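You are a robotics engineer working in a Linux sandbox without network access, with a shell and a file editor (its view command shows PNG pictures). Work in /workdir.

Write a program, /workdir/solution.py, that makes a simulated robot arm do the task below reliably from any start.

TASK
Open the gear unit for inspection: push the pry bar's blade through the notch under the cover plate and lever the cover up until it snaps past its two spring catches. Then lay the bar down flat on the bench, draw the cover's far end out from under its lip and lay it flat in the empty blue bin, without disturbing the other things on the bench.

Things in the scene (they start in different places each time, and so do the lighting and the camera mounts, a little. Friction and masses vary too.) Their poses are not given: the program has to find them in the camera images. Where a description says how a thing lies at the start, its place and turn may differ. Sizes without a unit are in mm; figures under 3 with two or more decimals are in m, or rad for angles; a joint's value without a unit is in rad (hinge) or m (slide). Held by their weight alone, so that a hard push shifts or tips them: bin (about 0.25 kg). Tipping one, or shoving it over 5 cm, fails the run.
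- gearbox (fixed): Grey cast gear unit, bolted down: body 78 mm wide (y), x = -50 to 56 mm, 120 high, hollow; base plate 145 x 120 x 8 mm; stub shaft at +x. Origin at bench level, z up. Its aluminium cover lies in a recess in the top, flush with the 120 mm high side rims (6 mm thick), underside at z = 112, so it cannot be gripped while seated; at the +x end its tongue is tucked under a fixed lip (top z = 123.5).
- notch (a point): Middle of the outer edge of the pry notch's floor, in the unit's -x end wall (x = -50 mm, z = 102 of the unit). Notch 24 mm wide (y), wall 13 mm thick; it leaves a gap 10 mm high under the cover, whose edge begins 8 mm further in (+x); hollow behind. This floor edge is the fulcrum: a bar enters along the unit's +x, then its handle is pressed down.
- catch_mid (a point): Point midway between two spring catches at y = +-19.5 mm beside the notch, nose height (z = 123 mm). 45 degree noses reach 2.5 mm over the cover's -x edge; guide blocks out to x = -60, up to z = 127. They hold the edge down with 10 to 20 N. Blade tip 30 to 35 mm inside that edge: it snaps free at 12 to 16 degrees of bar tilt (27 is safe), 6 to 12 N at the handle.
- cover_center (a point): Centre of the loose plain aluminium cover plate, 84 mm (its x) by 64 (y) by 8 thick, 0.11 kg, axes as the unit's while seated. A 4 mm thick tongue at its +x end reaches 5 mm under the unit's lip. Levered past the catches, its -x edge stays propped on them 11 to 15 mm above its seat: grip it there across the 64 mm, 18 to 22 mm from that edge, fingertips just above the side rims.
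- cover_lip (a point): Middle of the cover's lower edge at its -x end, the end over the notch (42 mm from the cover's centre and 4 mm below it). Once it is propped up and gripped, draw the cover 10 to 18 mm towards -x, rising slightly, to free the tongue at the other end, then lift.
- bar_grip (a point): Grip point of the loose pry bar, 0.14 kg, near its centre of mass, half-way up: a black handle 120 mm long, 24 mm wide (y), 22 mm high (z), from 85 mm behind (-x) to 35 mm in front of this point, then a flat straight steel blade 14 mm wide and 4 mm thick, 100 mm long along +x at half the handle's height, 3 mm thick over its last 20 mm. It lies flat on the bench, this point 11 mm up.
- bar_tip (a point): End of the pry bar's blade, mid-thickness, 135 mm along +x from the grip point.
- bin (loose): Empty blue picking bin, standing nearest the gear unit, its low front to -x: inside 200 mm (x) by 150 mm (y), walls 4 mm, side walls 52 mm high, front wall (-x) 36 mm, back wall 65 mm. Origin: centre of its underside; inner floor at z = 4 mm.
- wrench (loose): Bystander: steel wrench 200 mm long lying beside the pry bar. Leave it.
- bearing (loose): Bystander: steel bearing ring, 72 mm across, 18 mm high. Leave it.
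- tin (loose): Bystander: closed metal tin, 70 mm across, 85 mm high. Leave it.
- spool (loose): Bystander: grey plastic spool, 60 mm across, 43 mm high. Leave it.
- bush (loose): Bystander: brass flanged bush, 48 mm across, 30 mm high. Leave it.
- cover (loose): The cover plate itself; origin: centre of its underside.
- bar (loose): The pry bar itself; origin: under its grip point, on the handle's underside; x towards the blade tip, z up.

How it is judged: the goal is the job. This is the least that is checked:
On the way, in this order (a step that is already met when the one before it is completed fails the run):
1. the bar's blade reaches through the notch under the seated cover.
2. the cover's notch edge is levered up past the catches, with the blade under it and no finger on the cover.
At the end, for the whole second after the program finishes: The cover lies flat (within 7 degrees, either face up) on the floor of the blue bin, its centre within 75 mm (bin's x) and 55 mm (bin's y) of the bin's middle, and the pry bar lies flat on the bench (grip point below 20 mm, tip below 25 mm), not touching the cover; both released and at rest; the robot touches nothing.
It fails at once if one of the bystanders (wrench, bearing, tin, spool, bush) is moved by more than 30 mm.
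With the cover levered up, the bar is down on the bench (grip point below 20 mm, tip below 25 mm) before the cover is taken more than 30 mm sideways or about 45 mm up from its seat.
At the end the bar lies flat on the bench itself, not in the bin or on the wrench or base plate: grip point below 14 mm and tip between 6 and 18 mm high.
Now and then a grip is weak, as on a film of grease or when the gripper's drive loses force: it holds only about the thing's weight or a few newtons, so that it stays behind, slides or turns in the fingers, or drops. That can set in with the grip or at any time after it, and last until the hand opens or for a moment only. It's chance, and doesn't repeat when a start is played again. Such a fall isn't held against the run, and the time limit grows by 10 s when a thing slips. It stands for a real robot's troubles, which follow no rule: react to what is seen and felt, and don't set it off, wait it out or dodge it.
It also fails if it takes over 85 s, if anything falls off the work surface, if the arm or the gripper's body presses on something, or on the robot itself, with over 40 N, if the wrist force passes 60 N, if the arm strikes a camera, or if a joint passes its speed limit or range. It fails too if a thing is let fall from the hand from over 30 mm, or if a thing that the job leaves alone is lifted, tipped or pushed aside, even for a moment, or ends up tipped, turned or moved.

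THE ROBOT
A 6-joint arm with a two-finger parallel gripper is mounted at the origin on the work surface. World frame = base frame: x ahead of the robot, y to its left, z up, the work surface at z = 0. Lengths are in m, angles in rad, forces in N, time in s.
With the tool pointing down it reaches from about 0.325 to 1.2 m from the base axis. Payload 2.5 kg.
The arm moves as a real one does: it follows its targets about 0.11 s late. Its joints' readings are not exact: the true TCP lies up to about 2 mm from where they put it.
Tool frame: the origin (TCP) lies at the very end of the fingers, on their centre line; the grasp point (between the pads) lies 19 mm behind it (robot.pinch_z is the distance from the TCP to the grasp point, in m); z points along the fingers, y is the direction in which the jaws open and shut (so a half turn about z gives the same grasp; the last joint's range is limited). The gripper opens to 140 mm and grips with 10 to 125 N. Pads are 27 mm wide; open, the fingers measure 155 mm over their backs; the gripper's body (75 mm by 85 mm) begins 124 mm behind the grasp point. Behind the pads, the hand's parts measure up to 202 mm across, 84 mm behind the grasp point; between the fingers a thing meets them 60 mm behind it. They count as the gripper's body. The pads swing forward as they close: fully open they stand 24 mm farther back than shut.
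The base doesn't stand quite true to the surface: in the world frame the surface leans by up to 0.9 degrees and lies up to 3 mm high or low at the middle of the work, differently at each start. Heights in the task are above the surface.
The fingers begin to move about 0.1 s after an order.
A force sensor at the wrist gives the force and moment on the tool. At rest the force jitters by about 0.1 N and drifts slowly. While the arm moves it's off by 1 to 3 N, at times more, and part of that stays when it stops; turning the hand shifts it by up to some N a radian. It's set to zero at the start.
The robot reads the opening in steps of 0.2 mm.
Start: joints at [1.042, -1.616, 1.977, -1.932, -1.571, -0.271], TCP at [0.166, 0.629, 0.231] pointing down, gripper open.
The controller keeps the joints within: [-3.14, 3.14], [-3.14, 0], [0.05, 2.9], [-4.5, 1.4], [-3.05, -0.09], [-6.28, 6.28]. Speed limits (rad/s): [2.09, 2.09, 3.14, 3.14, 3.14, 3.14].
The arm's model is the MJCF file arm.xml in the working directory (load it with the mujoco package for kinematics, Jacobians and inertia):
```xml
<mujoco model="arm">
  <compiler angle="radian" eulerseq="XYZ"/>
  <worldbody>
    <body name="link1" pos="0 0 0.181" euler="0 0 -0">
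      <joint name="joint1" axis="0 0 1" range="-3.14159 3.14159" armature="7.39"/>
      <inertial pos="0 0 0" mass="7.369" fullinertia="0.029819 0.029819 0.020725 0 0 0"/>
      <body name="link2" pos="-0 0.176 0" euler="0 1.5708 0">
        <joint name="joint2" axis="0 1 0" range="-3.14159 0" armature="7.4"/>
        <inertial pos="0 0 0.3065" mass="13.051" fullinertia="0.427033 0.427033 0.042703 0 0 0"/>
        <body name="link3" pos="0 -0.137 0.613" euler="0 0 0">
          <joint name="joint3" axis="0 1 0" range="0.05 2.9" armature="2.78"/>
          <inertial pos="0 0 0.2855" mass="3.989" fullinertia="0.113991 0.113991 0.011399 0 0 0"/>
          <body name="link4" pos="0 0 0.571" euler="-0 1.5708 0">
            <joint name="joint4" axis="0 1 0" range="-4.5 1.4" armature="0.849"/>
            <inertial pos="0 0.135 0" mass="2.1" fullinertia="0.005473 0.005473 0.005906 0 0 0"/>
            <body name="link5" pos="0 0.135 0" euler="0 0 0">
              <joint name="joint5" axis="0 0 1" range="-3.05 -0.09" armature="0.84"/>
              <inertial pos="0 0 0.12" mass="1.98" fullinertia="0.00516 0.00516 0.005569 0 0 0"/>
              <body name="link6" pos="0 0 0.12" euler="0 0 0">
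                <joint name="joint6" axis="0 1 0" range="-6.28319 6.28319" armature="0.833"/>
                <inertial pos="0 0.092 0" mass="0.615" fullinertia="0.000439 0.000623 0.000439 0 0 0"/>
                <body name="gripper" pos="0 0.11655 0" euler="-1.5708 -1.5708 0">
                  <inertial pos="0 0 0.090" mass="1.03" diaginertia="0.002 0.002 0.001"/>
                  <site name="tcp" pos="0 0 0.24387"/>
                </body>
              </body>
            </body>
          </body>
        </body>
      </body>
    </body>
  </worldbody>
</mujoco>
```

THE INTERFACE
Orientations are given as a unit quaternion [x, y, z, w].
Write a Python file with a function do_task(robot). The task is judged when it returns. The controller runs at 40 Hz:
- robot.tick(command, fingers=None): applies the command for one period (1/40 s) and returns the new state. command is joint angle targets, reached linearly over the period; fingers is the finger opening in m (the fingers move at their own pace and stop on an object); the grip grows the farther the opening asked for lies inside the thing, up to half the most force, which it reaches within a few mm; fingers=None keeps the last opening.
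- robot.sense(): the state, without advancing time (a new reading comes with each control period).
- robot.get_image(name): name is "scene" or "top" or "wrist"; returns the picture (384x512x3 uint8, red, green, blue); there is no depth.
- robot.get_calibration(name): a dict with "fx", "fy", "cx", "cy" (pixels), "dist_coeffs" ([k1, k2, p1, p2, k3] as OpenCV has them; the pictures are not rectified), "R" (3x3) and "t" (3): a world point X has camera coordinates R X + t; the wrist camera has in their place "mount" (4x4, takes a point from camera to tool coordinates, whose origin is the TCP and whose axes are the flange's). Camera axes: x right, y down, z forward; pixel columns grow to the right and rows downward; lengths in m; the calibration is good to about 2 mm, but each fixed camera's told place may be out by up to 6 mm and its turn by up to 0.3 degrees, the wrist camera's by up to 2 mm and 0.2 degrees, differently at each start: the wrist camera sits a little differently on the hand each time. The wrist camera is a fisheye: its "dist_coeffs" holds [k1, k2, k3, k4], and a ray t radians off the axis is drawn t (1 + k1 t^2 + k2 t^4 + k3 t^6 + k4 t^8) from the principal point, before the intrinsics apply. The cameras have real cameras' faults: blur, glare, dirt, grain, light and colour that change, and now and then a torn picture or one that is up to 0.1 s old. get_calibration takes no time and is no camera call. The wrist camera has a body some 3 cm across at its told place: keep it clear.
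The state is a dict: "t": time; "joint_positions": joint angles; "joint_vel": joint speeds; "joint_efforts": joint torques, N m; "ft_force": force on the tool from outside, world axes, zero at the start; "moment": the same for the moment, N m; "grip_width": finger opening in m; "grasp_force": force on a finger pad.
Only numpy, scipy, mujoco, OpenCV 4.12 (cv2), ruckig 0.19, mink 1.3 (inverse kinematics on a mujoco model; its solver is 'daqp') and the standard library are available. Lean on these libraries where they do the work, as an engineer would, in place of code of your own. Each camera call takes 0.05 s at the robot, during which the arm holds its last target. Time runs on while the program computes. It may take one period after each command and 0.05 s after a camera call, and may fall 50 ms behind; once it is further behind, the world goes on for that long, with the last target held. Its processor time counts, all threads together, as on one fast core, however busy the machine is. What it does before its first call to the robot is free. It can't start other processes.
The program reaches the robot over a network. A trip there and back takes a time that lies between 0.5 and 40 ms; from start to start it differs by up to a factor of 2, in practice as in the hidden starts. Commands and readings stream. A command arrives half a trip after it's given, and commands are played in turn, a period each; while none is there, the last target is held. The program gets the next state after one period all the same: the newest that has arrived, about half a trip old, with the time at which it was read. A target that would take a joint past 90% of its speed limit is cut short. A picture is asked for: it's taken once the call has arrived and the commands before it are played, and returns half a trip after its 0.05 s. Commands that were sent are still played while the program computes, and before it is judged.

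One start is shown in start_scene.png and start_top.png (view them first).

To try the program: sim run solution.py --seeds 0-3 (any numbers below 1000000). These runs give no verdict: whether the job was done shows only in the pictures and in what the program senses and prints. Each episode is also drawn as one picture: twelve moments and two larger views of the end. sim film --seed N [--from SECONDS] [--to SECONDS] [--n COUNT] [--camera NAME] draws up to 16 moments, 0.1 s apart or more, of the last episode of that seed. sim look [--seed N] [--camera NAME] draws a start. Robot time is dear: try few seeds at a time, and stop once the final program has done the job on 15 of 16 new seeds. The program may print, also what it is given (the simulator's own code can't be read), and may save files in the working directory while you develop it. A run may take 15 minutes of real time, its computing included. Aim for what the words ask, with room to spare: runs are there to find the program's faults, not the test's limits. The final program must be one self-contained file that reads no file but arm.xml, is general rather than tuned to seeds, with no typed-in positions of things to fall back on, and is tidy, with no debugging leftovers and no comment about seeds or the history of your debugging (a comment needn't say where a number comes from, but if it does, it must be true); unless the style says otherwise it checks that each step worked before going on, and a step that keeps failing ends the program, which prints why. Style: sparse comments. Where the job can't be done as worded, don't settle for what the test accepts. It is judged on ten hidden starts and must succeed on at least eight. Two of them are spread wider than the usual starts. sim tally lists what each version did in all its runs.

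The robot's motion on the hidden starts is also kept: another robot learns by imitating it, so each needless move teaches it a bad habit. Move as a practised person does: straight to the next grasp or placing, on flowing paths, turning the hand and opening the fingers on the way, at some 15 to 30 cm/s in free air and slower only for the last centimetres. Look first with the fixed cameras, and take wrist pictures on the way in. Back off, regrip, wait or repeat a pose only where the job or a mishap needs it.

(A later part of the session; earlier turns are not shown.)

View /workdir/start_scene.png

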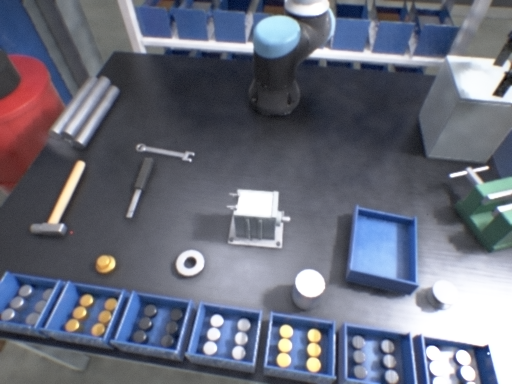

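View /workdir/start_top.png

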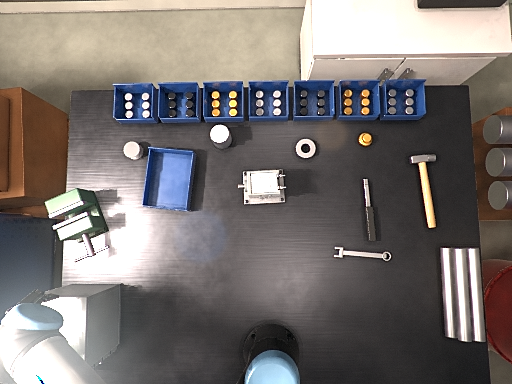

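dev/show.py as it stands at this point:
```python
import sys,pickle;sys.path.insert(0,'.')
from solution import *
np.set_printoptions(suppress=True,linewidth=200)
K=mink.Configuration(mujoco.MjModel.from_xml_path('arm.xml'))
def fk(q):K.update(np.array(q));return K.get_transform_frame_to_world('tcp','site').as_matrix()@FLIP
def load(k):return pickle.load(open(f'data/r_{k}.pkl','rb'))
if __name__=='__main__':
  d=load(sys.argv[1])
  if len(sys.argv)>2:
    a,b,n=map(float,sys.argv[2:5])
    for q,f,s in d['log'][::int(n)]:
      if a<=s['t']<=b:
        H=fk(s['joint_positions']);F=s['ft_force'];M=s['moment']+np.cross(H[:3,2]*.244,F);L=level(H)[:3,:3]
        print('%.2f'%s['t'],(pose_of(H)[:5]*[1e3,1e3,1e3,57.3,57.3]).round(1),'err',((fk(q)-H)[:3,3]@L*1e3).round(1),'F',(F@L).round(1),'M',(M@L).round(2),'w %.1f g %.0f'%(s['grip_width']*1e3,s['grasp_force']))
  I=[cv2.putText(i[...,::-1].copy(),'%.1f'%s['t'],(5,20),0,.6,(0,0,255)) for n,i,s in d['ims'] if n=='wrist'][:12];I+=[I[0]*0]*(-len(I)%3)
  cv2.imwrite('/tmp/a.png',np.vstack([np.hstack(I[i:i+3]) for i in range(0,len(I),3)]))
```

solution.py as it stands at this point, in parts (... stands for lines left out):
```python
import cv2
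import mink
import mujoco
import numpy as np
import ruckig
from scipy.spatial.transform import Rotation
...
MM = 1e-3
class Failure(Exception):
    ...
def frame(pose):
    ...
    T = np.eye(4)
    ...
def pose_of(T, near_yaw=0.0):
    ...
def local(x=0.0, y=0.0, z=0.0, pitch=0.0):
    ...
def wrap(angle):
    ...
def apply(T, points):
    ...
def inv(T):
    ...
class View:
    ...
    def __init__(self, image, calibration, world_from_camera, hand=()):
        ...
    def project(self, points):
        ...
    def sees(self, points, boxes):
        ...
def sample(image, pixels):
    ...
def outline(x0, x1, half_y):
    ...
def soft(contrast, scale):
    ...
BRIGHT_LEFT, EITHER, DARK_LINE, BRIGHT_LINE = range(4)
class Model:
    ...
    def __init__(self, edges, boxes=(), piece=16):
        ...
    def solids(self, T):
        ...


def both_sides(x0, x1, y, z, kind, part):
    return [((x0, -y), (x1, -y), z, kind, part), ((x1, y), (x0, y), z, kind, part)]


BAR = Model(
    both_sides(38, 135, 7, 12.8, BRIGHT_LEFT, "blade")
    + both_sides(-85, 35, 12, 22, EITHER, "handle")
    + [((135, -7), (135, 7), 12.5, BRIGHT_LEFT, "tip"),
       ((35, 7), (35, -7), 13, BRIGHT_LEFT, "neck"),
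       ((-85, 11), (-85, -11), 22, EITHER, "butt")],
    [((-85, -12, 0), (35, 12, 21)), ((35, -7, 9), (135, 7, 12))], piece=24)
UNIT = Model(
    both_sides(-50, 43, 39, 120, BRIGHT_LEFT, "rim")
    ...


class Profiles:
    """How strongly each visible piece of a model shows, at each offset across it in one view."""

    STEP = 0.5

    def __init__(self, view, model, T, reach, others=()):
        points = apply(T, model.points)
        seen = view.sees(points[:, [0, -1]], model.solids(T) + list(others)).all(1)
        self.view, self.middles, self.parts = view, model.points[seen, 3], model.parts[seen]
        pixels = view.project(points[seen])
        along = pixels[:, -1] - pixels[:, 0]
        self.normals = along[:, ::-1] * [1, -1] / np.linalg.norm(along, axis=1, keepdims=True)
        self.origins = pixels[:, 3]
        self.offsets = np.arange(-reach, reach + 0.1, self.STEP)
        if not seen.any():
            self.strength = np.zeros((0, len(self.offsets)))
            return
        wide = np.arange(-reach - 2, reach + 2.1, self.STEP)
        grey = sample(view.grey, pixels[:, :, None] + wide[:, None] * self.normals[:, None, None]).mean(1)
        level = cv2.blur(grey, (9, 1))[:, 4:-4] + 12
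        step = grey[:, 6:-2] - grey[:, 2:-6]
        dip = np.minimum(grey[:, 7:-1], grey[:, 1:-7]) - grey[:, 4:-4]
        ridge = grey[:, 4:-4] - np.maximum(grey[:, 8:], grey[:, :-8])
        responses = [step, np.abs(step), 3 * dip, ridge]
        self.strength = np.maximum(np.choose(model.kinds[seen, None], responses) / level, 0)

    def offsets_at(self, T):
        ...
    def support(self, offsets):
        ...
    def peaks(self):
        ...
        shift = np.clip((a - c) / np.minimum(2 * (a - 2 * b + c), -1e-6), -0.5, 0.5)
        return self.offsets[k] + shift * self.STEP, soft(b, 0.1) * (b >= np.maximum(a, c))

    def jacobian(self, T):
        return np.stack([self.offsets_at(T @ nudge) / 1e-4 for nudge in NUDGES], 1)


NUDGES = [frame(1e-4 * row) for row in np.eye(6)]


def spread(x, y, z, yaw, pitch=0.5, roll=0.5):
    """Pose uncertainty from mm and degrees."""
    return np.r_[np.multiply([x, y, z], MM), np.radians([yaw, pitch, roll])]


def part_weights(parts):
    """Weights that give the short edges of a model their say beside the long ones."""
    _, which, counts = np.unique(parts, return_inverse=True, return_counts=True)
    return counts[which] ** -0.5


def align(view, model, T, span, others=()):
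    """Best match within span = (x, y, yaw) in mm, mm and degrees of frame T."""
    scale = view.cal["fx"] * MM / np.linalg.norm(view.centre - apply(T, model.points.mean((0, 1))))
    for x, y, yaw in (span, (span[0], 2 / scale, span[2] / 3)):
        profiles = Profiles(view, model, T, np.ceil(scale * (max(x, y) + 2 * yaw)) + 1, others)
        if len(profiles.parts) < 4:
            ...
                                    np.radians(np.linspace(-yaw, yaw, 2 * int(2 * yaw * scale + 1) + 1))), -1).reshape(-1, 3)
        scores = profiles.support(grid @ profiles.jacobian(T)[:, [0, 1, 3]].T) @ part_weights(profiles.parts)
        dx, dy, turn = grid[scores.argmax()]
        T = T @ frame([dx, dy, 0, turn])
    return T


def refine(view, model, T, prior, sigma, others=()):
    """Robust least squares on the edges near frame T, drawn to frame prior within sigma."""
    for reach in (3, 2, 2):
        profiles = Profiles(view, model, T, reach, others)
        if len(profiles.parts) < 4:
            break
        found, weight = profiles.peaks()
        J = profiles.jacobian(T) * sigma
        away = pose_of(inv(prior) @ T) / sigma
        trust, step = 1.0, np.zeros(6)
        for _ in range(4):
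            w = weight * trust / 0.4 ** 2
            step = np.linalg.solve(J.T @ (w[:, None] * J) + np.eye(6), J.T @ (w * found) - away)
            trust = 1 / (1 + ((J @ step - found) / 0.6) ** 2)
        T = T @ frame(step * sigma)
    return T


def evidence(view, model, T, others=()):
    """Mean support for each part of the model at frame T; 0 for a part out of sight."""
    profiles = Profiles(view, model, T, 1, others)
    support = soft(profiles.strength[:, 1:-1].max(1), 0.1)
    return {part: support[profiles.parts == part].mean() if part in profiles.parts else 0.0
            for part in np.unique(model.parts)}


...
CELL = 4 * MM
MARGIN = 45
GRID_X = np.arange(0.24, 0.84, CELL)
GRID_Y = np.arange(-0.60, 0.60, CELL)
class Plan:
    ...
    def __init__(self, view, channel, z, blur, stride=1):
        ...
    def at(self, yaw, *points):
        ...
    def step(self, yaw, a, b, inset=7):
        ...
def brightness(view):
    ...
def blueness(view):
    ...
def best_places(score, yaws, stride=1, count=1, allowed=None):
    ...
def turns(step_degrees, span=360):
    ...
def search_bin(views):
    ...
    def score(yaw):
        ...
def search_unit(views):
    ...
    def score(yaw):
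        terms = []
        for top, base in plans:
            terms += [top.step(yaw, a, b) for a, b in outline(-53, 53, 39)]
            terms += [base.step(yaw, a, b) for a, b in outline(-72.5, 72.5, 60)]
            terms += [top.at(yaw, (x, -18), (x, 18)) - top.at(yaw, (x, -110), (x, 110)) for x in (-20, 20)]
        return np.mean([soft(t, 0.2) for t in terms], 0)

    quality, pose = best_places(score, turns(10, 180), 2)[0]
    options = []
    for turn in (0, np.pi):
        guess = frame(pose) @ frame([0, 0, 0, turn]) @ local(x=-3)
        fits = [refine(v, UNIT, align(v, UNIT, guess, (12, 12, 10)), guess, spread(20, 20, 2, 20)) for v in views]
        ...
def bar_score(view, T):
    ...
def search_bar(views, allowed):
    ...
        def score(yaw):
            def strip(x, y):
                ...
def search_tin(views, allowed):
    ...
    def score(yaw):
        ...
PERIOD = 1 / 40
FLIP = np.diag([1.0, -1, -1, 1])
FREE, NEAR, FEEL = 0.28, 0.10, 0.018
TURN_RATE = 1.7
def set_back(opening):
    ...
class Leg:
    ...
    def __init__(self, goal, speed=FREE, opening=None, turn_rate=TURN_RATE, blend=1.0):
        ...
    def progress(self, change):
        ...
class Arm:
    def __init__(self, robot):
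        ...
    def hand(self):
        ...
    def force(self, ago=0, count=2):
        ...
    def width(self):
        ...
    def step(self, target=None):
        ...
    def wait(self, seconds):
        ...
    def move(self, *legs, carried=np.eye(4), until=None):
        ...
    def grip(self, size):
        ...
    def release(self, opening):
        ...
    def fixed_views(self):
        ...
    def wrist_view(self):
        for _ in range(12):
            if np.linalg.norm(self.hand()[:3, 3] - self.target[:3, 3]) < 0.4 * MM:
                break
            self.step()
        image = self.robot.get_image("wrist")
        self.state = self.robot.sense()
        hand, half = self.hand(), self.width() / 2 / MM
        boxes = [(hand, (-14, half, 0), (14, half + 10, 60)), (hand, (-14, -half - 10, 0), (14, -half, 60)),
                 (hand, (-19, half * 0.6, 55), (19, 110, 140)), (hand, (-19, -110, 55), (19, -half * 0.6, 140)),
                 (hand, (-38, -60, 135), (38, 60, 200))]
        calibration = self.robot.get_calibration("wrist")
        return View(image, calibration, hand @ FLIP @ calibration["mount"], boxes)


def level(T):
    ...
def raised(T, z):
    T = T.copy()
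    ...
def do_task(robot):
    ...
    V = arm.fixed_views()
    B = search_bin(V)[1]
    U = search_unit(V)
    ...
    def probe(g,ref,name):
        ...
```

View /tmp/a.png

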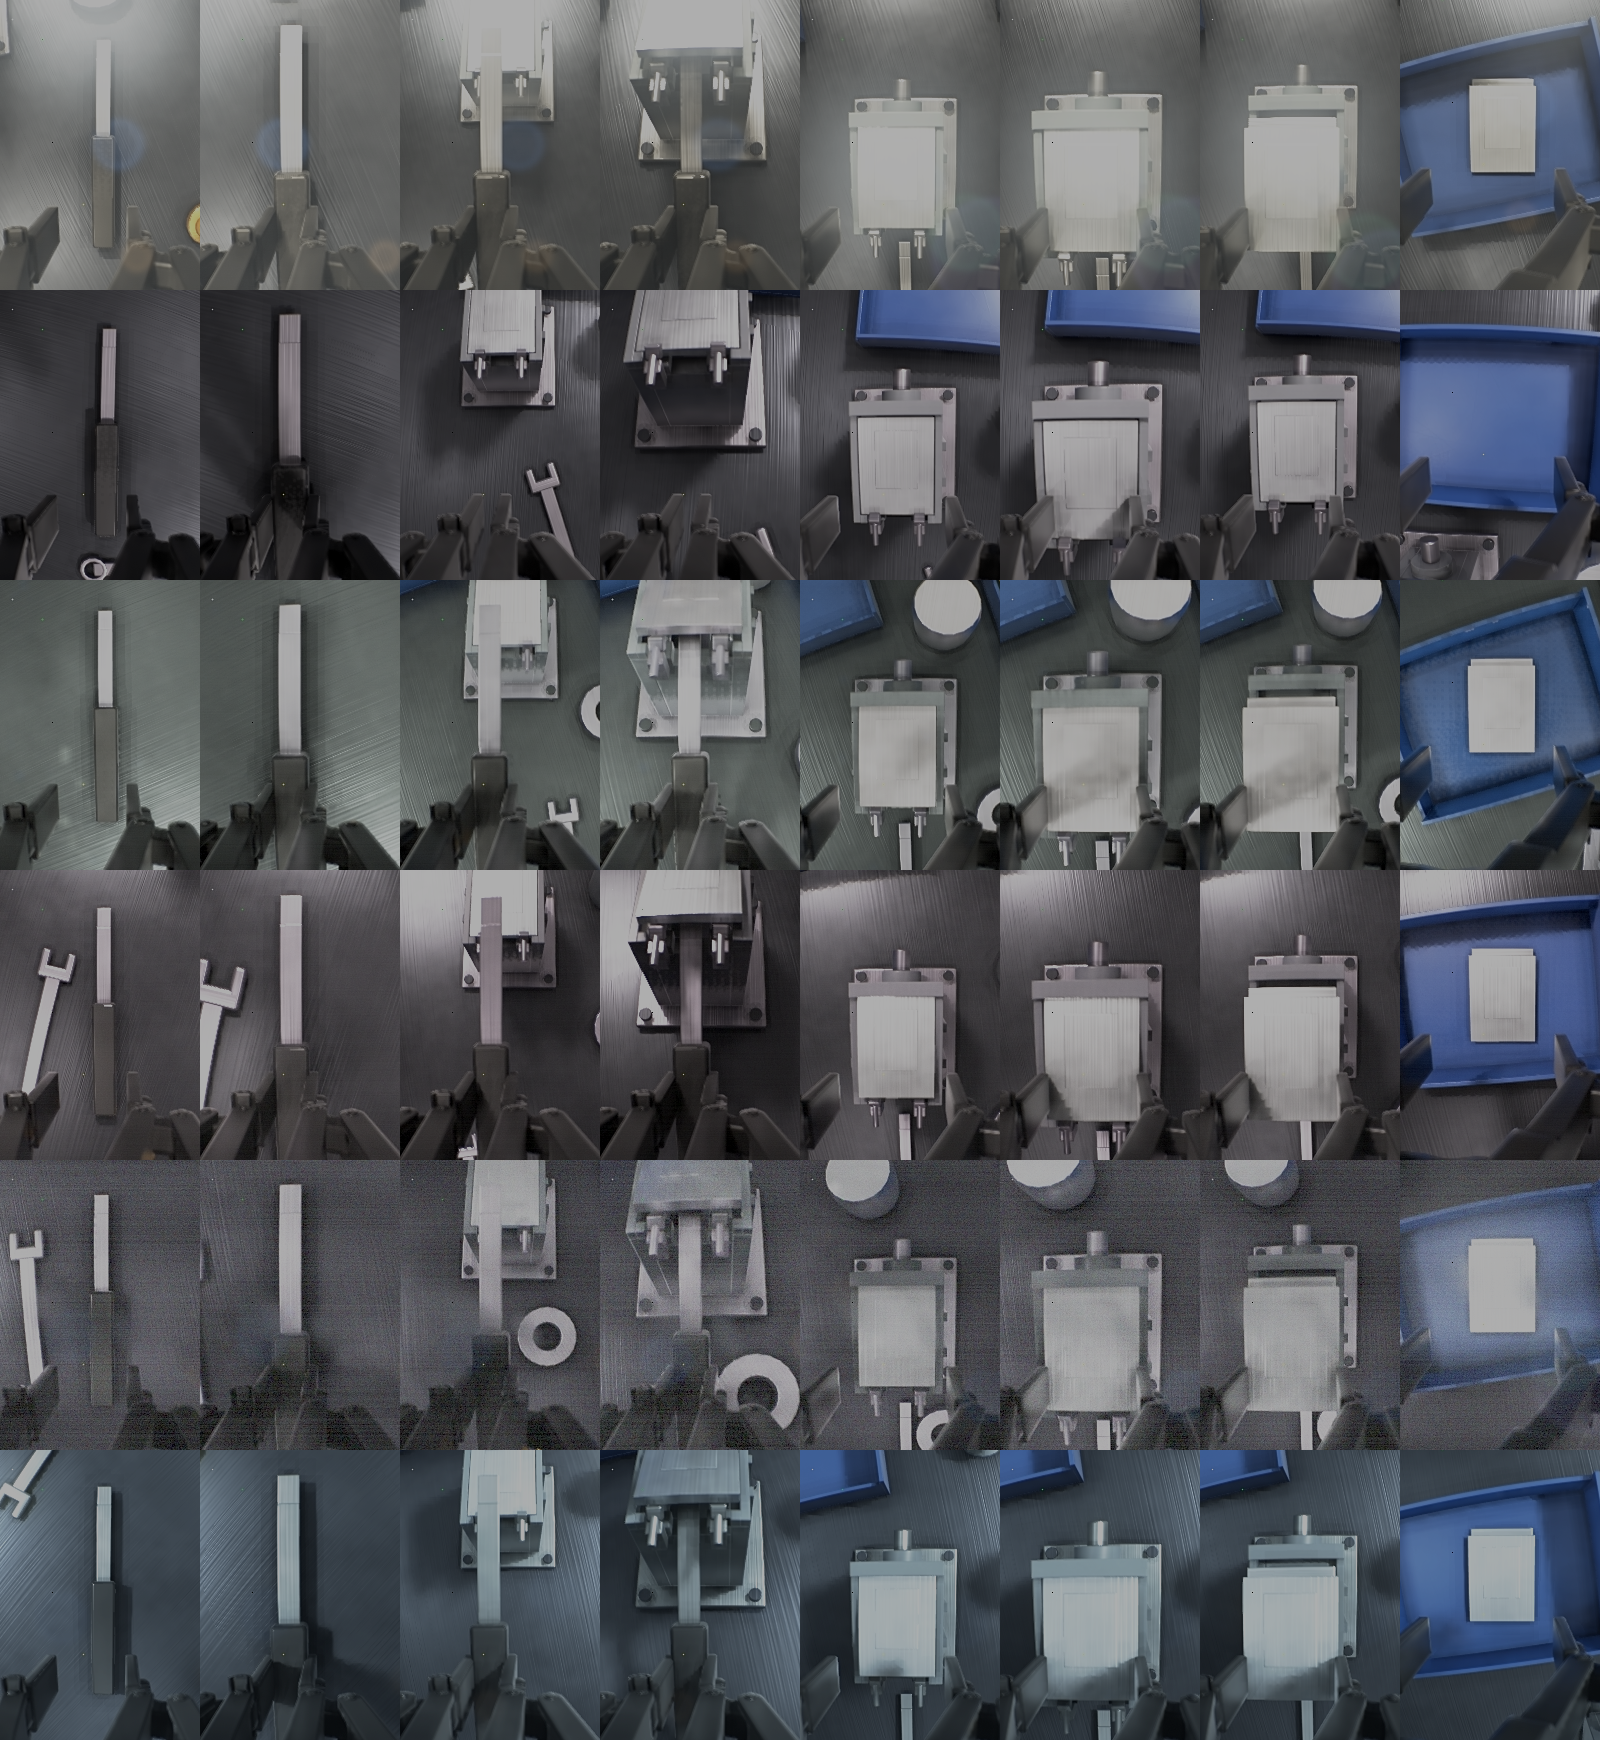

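```bash
cd /workdir; python - <<'E'
s=open('solution.py').read()
a=s.index("        hand, half = self.hand()");b=s.index("def level")
s=s[:a]+'''        return hand_view(image, self.robot.get_calibration("wrist"), self.hand(), self.width())


def hand_view(image, calibration, hand, opening):
    half = opening / 2 / MM
    boxes = [(hand, (-15, half, 0), (15, half + 12, 60)), (hand, (-15, -half - 12, 0), (15, -half, 60)),
             (hand, (-19, half - 1, 55), (19, 110, 110)), (hand, (-19, -110, 55), (19, 1 - half, 110)),
             (hand, (-19, -110, 110), (19, 110, 200))]
    return View(image, calibration, hand @ FLIP @ calibration["mount"], boxes)


'''+s[b:]
s=s.replace('''        J = profiles.jacobian(T) * sigma
        away = pose_of(inv(prior) @ T) / sigma
        trust, step = 1.0, np.zeros(6)
''','''        J = np.c_[profiles.jacobian(T) * sigma, -BLOOM * (profiles.kinds == BRIGHT_LEFT)]
        away = np.r_[pose_of(inv(prior) @ T) / sigma, 0]
        trust = 1.0
''').replace("np.eye(6), J.T","np.eye(7), J.T").replace("frame(step * sigma)","frame(step[:6] * sigma)")
s=s.replace("        pixels = view.project(points[seen])","        self.kinds = model.kinds[seen]\n        pixels = view.project(points[seen])").replace("model.kinds[seen, None]","self.kinds[:, None]")
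s=s.replace("NUDGES = [","BLOOM = 0.4\nNUDGES = [")
open('solution.py','w').write(s)
E
cat > dev/t2.py <<'E'
import sys;sys.path.insert(0,'dev')
from show import *
import solution as S
# key: bar x y z yaw, zerr, unit x y z yaw pitch roll, zerr
G={'899e':([490.8,-294.8,4.6,-53.2],-4.8,[455.3,86,4.6,69,.1,.6],-1.8),
'03cc':([629.7,-225.6,1.9,65.9],-5,[550.7,18.1,-.6,72.3,-.2,.4],-.4),'5707':([543.1,-281.8,-3.9,-161],.2,[555.5,57,-.6,93.4,.4,-.4],-1.6),
'6bf5':([388.5,-330.1,3.1,-23.6],2,[667.3,35,-.5,71.8,.6,.7],2),'396b':([555.3,-226.6,-2,106.5],-2.3,[582.5,90.8,0,80.6,-.3,.5],-.5),
'0017':([511.2,-252.1,4.2,78.2],-2.4,[667.5,31.2,2.5,84.3,.3,.9],-1.8),'26e0':([457.7,-200.7,-1.9,-48.9],0,[571.5,160.7,4.6,78.2,-.2,.1],-1.6)}
F=lambda p:frame(np.array(p)*[MM,MM,MM,.017453,.017453,.017453][:len(p)])
def wv(k):
    d=load(k);return [(hand_view(i,d['cal']['wrist'],fk(s['joint_positions']),s['grip_width']),fk(s['joint_positions'])) for n,i,s in d['ims'] if n=='wrist']
def resid(v,m,T,o=()):
    p=Profiles(v,m,T,2,o);f,w=p.peaks();return ' '.join('%s %.2f(%.1f)'%(n,np.average(f[p.parts==n],weights=w[p.parts==n]+1e-6),w[p.parts==n].mean()) for n in np.unique(p.parts))
if __name__=='__main__':
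 for bl in(1e-3,.4):
  S.BLOOM=bl
  for k,(b,bz,u,uz) in G.items():
    W=wv(k);B=F(b)@local(z=bz);U=F(u)@local(z=uz);out=[]
    for i in(0,1):
        v=W[i][0];T=align(v,BAR,raised(B,0),(8,8,2));T=refine(v,BAR,T,raised(level(T),0),spread(10,10,8,5,.5,.1));out+=[T[2,3]-B[2,3]]
    for i in(2,3,4):
        v,H=W[i];o=BAR.solids(H@local(z=-6)) if i<4 else [];T=align(v,UNIT,raised(level(U),0),(8,8,2),o);T=refine(v,UNIT,T,raised(level(T),0),spread(10,10,8,5),o);out+=[T[2,3]-U[2,3]]
    print(k,'truth',(B[2,3]*1e3).round(1),(U[2,3]*1e3).round(1),'err',(np.array(out)*1e3).round(1))
    if bl>.1:
        v=W[0][0];T=refine(v,BAR,B,B,spread(5,5,.01,2,.5,.1));print('     ',resid(v,BAR,T))
        for i in (2,4):
          v,H=W[i];o=BAR.solids(H@local(z=-6)) if i<4 else [];T=refine(v,UNIT,U,U,spread(5,5,.01,2),o);print('     ',resid(v,UNIT,T,o))
E
python dev/t2.py
```

```text
899e truth -0.2 2.8 err [ 3.9 12.4 -0.4 -0.3  1.6]
03cc truth -3.1 -1.0 err [ 6.6  1.7 -3.7 -6.2  0.5]
5707 truth -3.7 -2.2 err [-0.4  1.9  1.   0.4  1.7]
6bf5 truth 5.1 1.5 err [-4.   0.2 -1.7 -1.7 -2.5]
396b truth -4.3 -0.5 err [-1.4  1.  -3.1 -4.   0.5]
0017 truth 1.8 0.7 err [-2.1 10.8  0.9  0.1  1.6]
26e0 truth -1.9 3.0 err [-1.6 -0.   0.3 -0.3  1.6]
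899e truth -0.2 2.8 err [-1.5  2.1  0.3 -0.4  3.3]
      blade -0.61(0.7) handle 0.46(0.4) neck -0.68(0.8) tip -0.73(0.7)
      base 0.11(0.8) catch 0.61(0.5) end -0.02(0.5) foot 0.14(0.8) rim -0.10(0.4) seam -0.27(0.3)
      base -0.16(0.9) catch -0.25(0.7) end -0.36(0.4) foot -0.06(0.7) lip -0.34(0.2) rim -0.34(0.7) seam -0.72(0.1) shaft 1.75(0.0)
03cc truth -3.1 -1.0 err [ 6.3 -0.4 -0.1 -5.   2.4]
      blade -0.35(0.7) butt 1.75(0.0) handle 0.09(0.5) neck -0.47(0.6) tip -0.84(0.4)
      base 0.65(0.7) catch 0.14(0.7) end 0.29(0.8) foot 0.56(0.6) rim 0.33(0.4) seam -0.22(0.4)
      base 0.20(0.8) catch 0.13(0.7) end -0.03(0.3) foot 0.08(0.7) lip -0.25(0.4) rim -0.01(0.5) seam -0.35(0.4) shaft 0.06(0.1)
5707 truth -3.7 -2.2 err [-0.6  1.   2.9  0.7  2.7]
      blade -0.26(0.9) butt 0.03(0.6) handle 0.44(0.6) neck 0.03(0.7) tip 0.04(0.9)
      base 0.10(0.9) catch -0.38(0.8) end -0.08(0.9) foot 0.16(0.9) rim -0.17(0.9) seam -0.44(0.8)
      base -0.01(0.9) catch -0.15(0.8) end -0.55(0.9) foot 0.04(0.8) lip -0.25(0.7) rim -0.19(0.6) seam -0.31(0.9) shaft 1.12(0.0)
6bf5 truth 5.1 1.5 err [-5.  -1.1  1.8 -0.5 -0.8]
      blade -0.30(0.9) butt 1.75(0.0) handle 0.38(0.7) neck 0.09(0.9) tip 0.09(0.9)
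      base 0.34(0.9) catch -0.00(0.6) end 0.24(0.8) foot 0.25(0.9) rim 0.14(0.8) seam -0.44(0.6)
      base 0.40(0.9) catch 0.28(0.8) end -0.26(0.6) foot 0.34(0.8) lip 0.36(0.4) rim 0.36(0.4) seam -1.02(0.1) shaft 0.68(0.3)
396b truth -4.3 -0.5 err [-2.1  0.9  2.6 -4.   3.6]
      blade -0.23(0.9) butt 0.66(0.7) handle 0.60(0.5) neck -0.22(0.7) tip 0.02(0.9)
      base 0.49(0.9) catch 0.44(0.9) end 0.38(0.9) foot 0.49(0.8) rim 0.52(0.5) seam -0.51(0.8)
      base 0.02(0.8) catch 0.11(0.8) end -0.40(0.6) foot 0.15(0.7) lip -0.01(0.3) rim 0.02(0.8) seam -1.11(0.4) shaft 1.75(0.0)
0017 truth 1.8 0.7 err [-3.4  2.7  4.4  0.7  2.5]
      blade -0.46(0.9) butt 1.47(0.7) handle 0.90(0.6) neck -0.45(0.9) tip -0.31(0.9)
      base 0.01(0.9) catch 0.09(0.7) end -0.06(0.8) foot -0.08(0.8) rim -0.09(0.7) seam -0.77(0.6)
      base -0.11(0.9) catch -0.01(0.7) end -0.89(0.8) foot -0.30(0.7) lip -0.88(0.2) rim -0.37(0.4) seam 1.40(0.0) shaft -0.45(0.7)
26e0 truth -1.9 3.0 err [-6.8 -2.2  1.6  1.3  6.1]
      blade -0.42(0.9) butt 0.50(0.3) handle 0.57(0.6) neck -0.04(0.9) tip 0.23(0.9)
      base 0.17(0.9) catch -0.53(0.7) end -0.02(0.9) foot 0.26(0.9) rim -0.14(0.8) seam -0.27(0.8)
      base 0.04(0.9) catch -0.29(0.7) end -0.38(0.8) foot -0.07(0.6) lip -0.16(0.3) rim -0.14(0.7) seam -0.92(0.4) shaft 1.67(0.4)
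```

```bash
cd /workdir; cat > dev/t3.py <<'E'
import sys;sys.path.insert(0,'dev')
from t2 import *
S.BLOOM=1e-3
rows=[]
for k,(b,bz,u,uz) in G.items():
    W=wv(k);B=F(b)@local(z=bz);v=W[0][0];T=refine(v,BAR,align(v,BAR,B,(4,4,1)),B,spread(5,5,.01,2,.01,.01))
    x,y=np.meshgrid(np.arange(145,-100,-.2),np.arange(22,-22,-.2),indexing='ij');z=np.where(x>35,13,22)
    im=cv2.remap(v.rgb,v.project(apply(T,np.stack([x,y,z],-1)*MM)).astype('f4'),None,cv2.INTER_CUBIC);im=(im/im.max()).clip(0,1)**.7*255
    im=np.ascontiguousarray(im.astype('u1')[...,::-1])
    for xx in(135,115,35,-85):r=int((145-xx)*5);cv2.line(im,(0,r),(40,r),(0,0,255))
    for yy in(12,-12):c=int((22-yy)*5);cv2.line(im,(c,800),(c,830),(0,0,255))
    for yy in(7,-7):c=int((22-yy)*5);cv2.line(im,(c,300),(c,330),(0,0,255))
    rows.append(im)
cv2.imwrite('/tmp/a.png',np.hstack(rows))
E
python dev/t3.py
```

View /tmp/a.png

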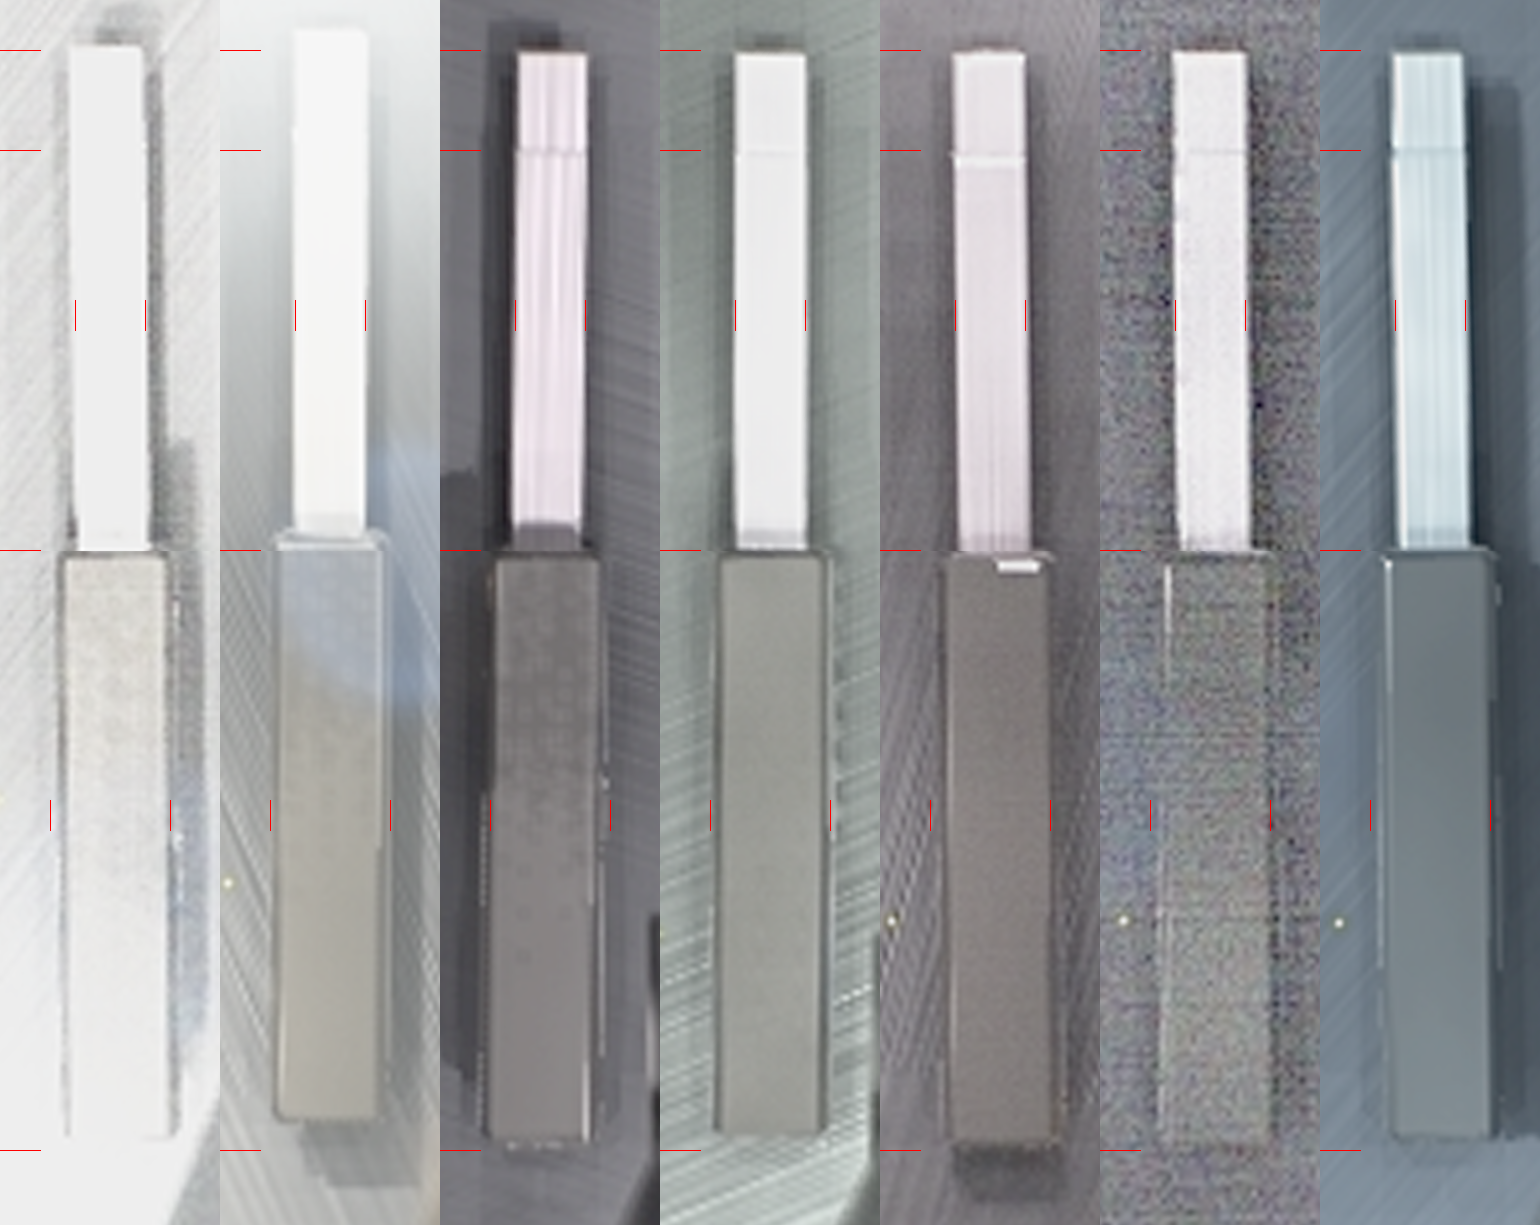

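```bash
cd /workdir; python - <<'E'
s=open('solution.py').read()
a=s.index("def refine");b=s.index("def evidence")
s=s[:a]+'''def refine(views, model, T, prior, sigma):
    """Robust least squares on the edges near frame T, drawn to frame prior within sigma."""
    for reach in (2.5, 2, 1.5):
        profiles = [Profiles(view, model, T, reach) for view in views]
        found, weight = np.hstack([p.peaks() for p in profiles])
        J = np.vstack([p.jacobian(T) for p in profiles]) * sigma
        away = pose_of(inv(prior) @ T) / sigma
        trust = 1.0
        for _ in range(4):
            w = weight * trust / 0.4 ** 2
            step = np.linalg.solve(J.T @ (w[:, None] * J) + np.eye(6), J.T @ (w * found) - away)
            trust = 1 / (1 + ((J @ step - found) / 0.7) ** 2)
        T = T @ frame(step * sigma)
    return T


'''+s[b:]
s=s.replace("BLOOM = 0.4\n","").replace(", others=()","").replace(", others)",")").replace(" + list(others)","").replace("refine(v, UNIT","refine([v], UNIT")
s=s.replace("        self.kinds = model.kinds[seen]\n","").replace("self.kinds[:, None]","model.kinds[seen, None]")
s=s.replace("both_sides(38, 135, 7, 12.8","both_sides(41, 135, 7.2, 12.8").replace("both_sides(-85, 35, 12, 22","both_sides(-83, 33, 10.3, 22").replace("((-85, 11), (-85, -11), 22","((-83, 10), (-83, -10), 22").replace("((-85, -12, 0), (35, 12, 21))","((-84, -12, 0), (34, 12, 19))")
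open('solution.py','w').write(s)
t=open('dev/t2.py').read();t=t[:t.index("if __name__")]+'''if __name__=='__main__':
  for k,(b,bz,u,uz) in G.items():
    W=wv(k);B=F(b)@local(z=bz);U=F(u)@local(z=uz);out=[]
    for sg in(2,4,8):
        v=W[0][0];T=align(v,BAR,raised(B,0),(8,8,2));T=refine([v],BAR,T,raised(level(T),0),spread(10,10,sg,5,.4,.1));out+=[T[2,3]-B[2,3]]
    e=evidence(v,BAR,T);sc=bar_score(v,T)
    T0=T;v=W[1][0];T=refine([v],BAR,align(v,BAR,T0,(2,2,1)),T0,spread(2,2,2,2,.4,.1));out+=[T[2,3]-B[2,3]]
    for i in (2,3):W[i][0].hand+=BAR.solids(W[i][1]@local(z=-6))
    for I in([2],[2,3],[4],[2,4],[2,3,4]):
        T=align(W[I[0]][0],UNIT,raised(level(U),0),(8,8,2));T=refine([W[i][0] for i in I],UNIT,T,raised(level(T),0),spread(10,10,3,5));out+=[(inv(U)@T@local(-22,0,120))[2,3]-.12]
    print(k,'truth',(B[2,3]*1e3).round(1),(U[2,3]*1e3).round(1),'err',(np.array(out)*1e3).round(1),'score %.2f'%sc,np.round(list(e.values()),1))
'''
open('dev/t2.py','w').write(t)
E
python dev/t2.py
```

```text
899e truth -0.2 2.8 err [ 2.   5.8  6.9  5.3 -0.8 -0.5  1.4  0.7  0.1] score 0.49 [0.7 0.  0.7 0.8 0.7]
03cc truth -3.1 -1.0 err [ 1.3 -0.1 -0.7  0.3 -2.9 -4.5  0.1 -1.  -1.2] score 0.60 [0.7 0.6 0.6 0.6 0.3]
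5707 truth -3.7 -2.2 err [ 2.8  2.5  2.2  1.9  0.7  0.2  1.9  0.4 -0.3] score 0.77 [0.9 0.6 0.7 0.7 0.9]
6bf5 truth 5.1 1.5 err [-1.9 -1.2 -0.8 -0.5 -1.7 -1.6 -2.3 -1.8 -1.5] score 0.76 [0.9 0.6 0.7 0.8 0.9]
396b truth -4.3 -0.5 err [ 1.8  1.2  1.   0.4 -2.1 -3.4 -0.1 -0.1 -0.5] score 0.78 [0.9 0.7 0.7 0.7 0.8]
0017 truth 1.8 0.7 err [0.5 0.9 1.  1.8 0.8 0.2 1.6 1.  0.4] score 0.76 [0.9 0.6 0.6 0.9 0.9]
26e0 truth -1.9 3.0 err [-0.1 -1.6 -1.8 -0.9  0.1 -0.3  1.3  0.5  0.1] score 0.75 [0.9 0.5 0.6 0.9 0.9]
```

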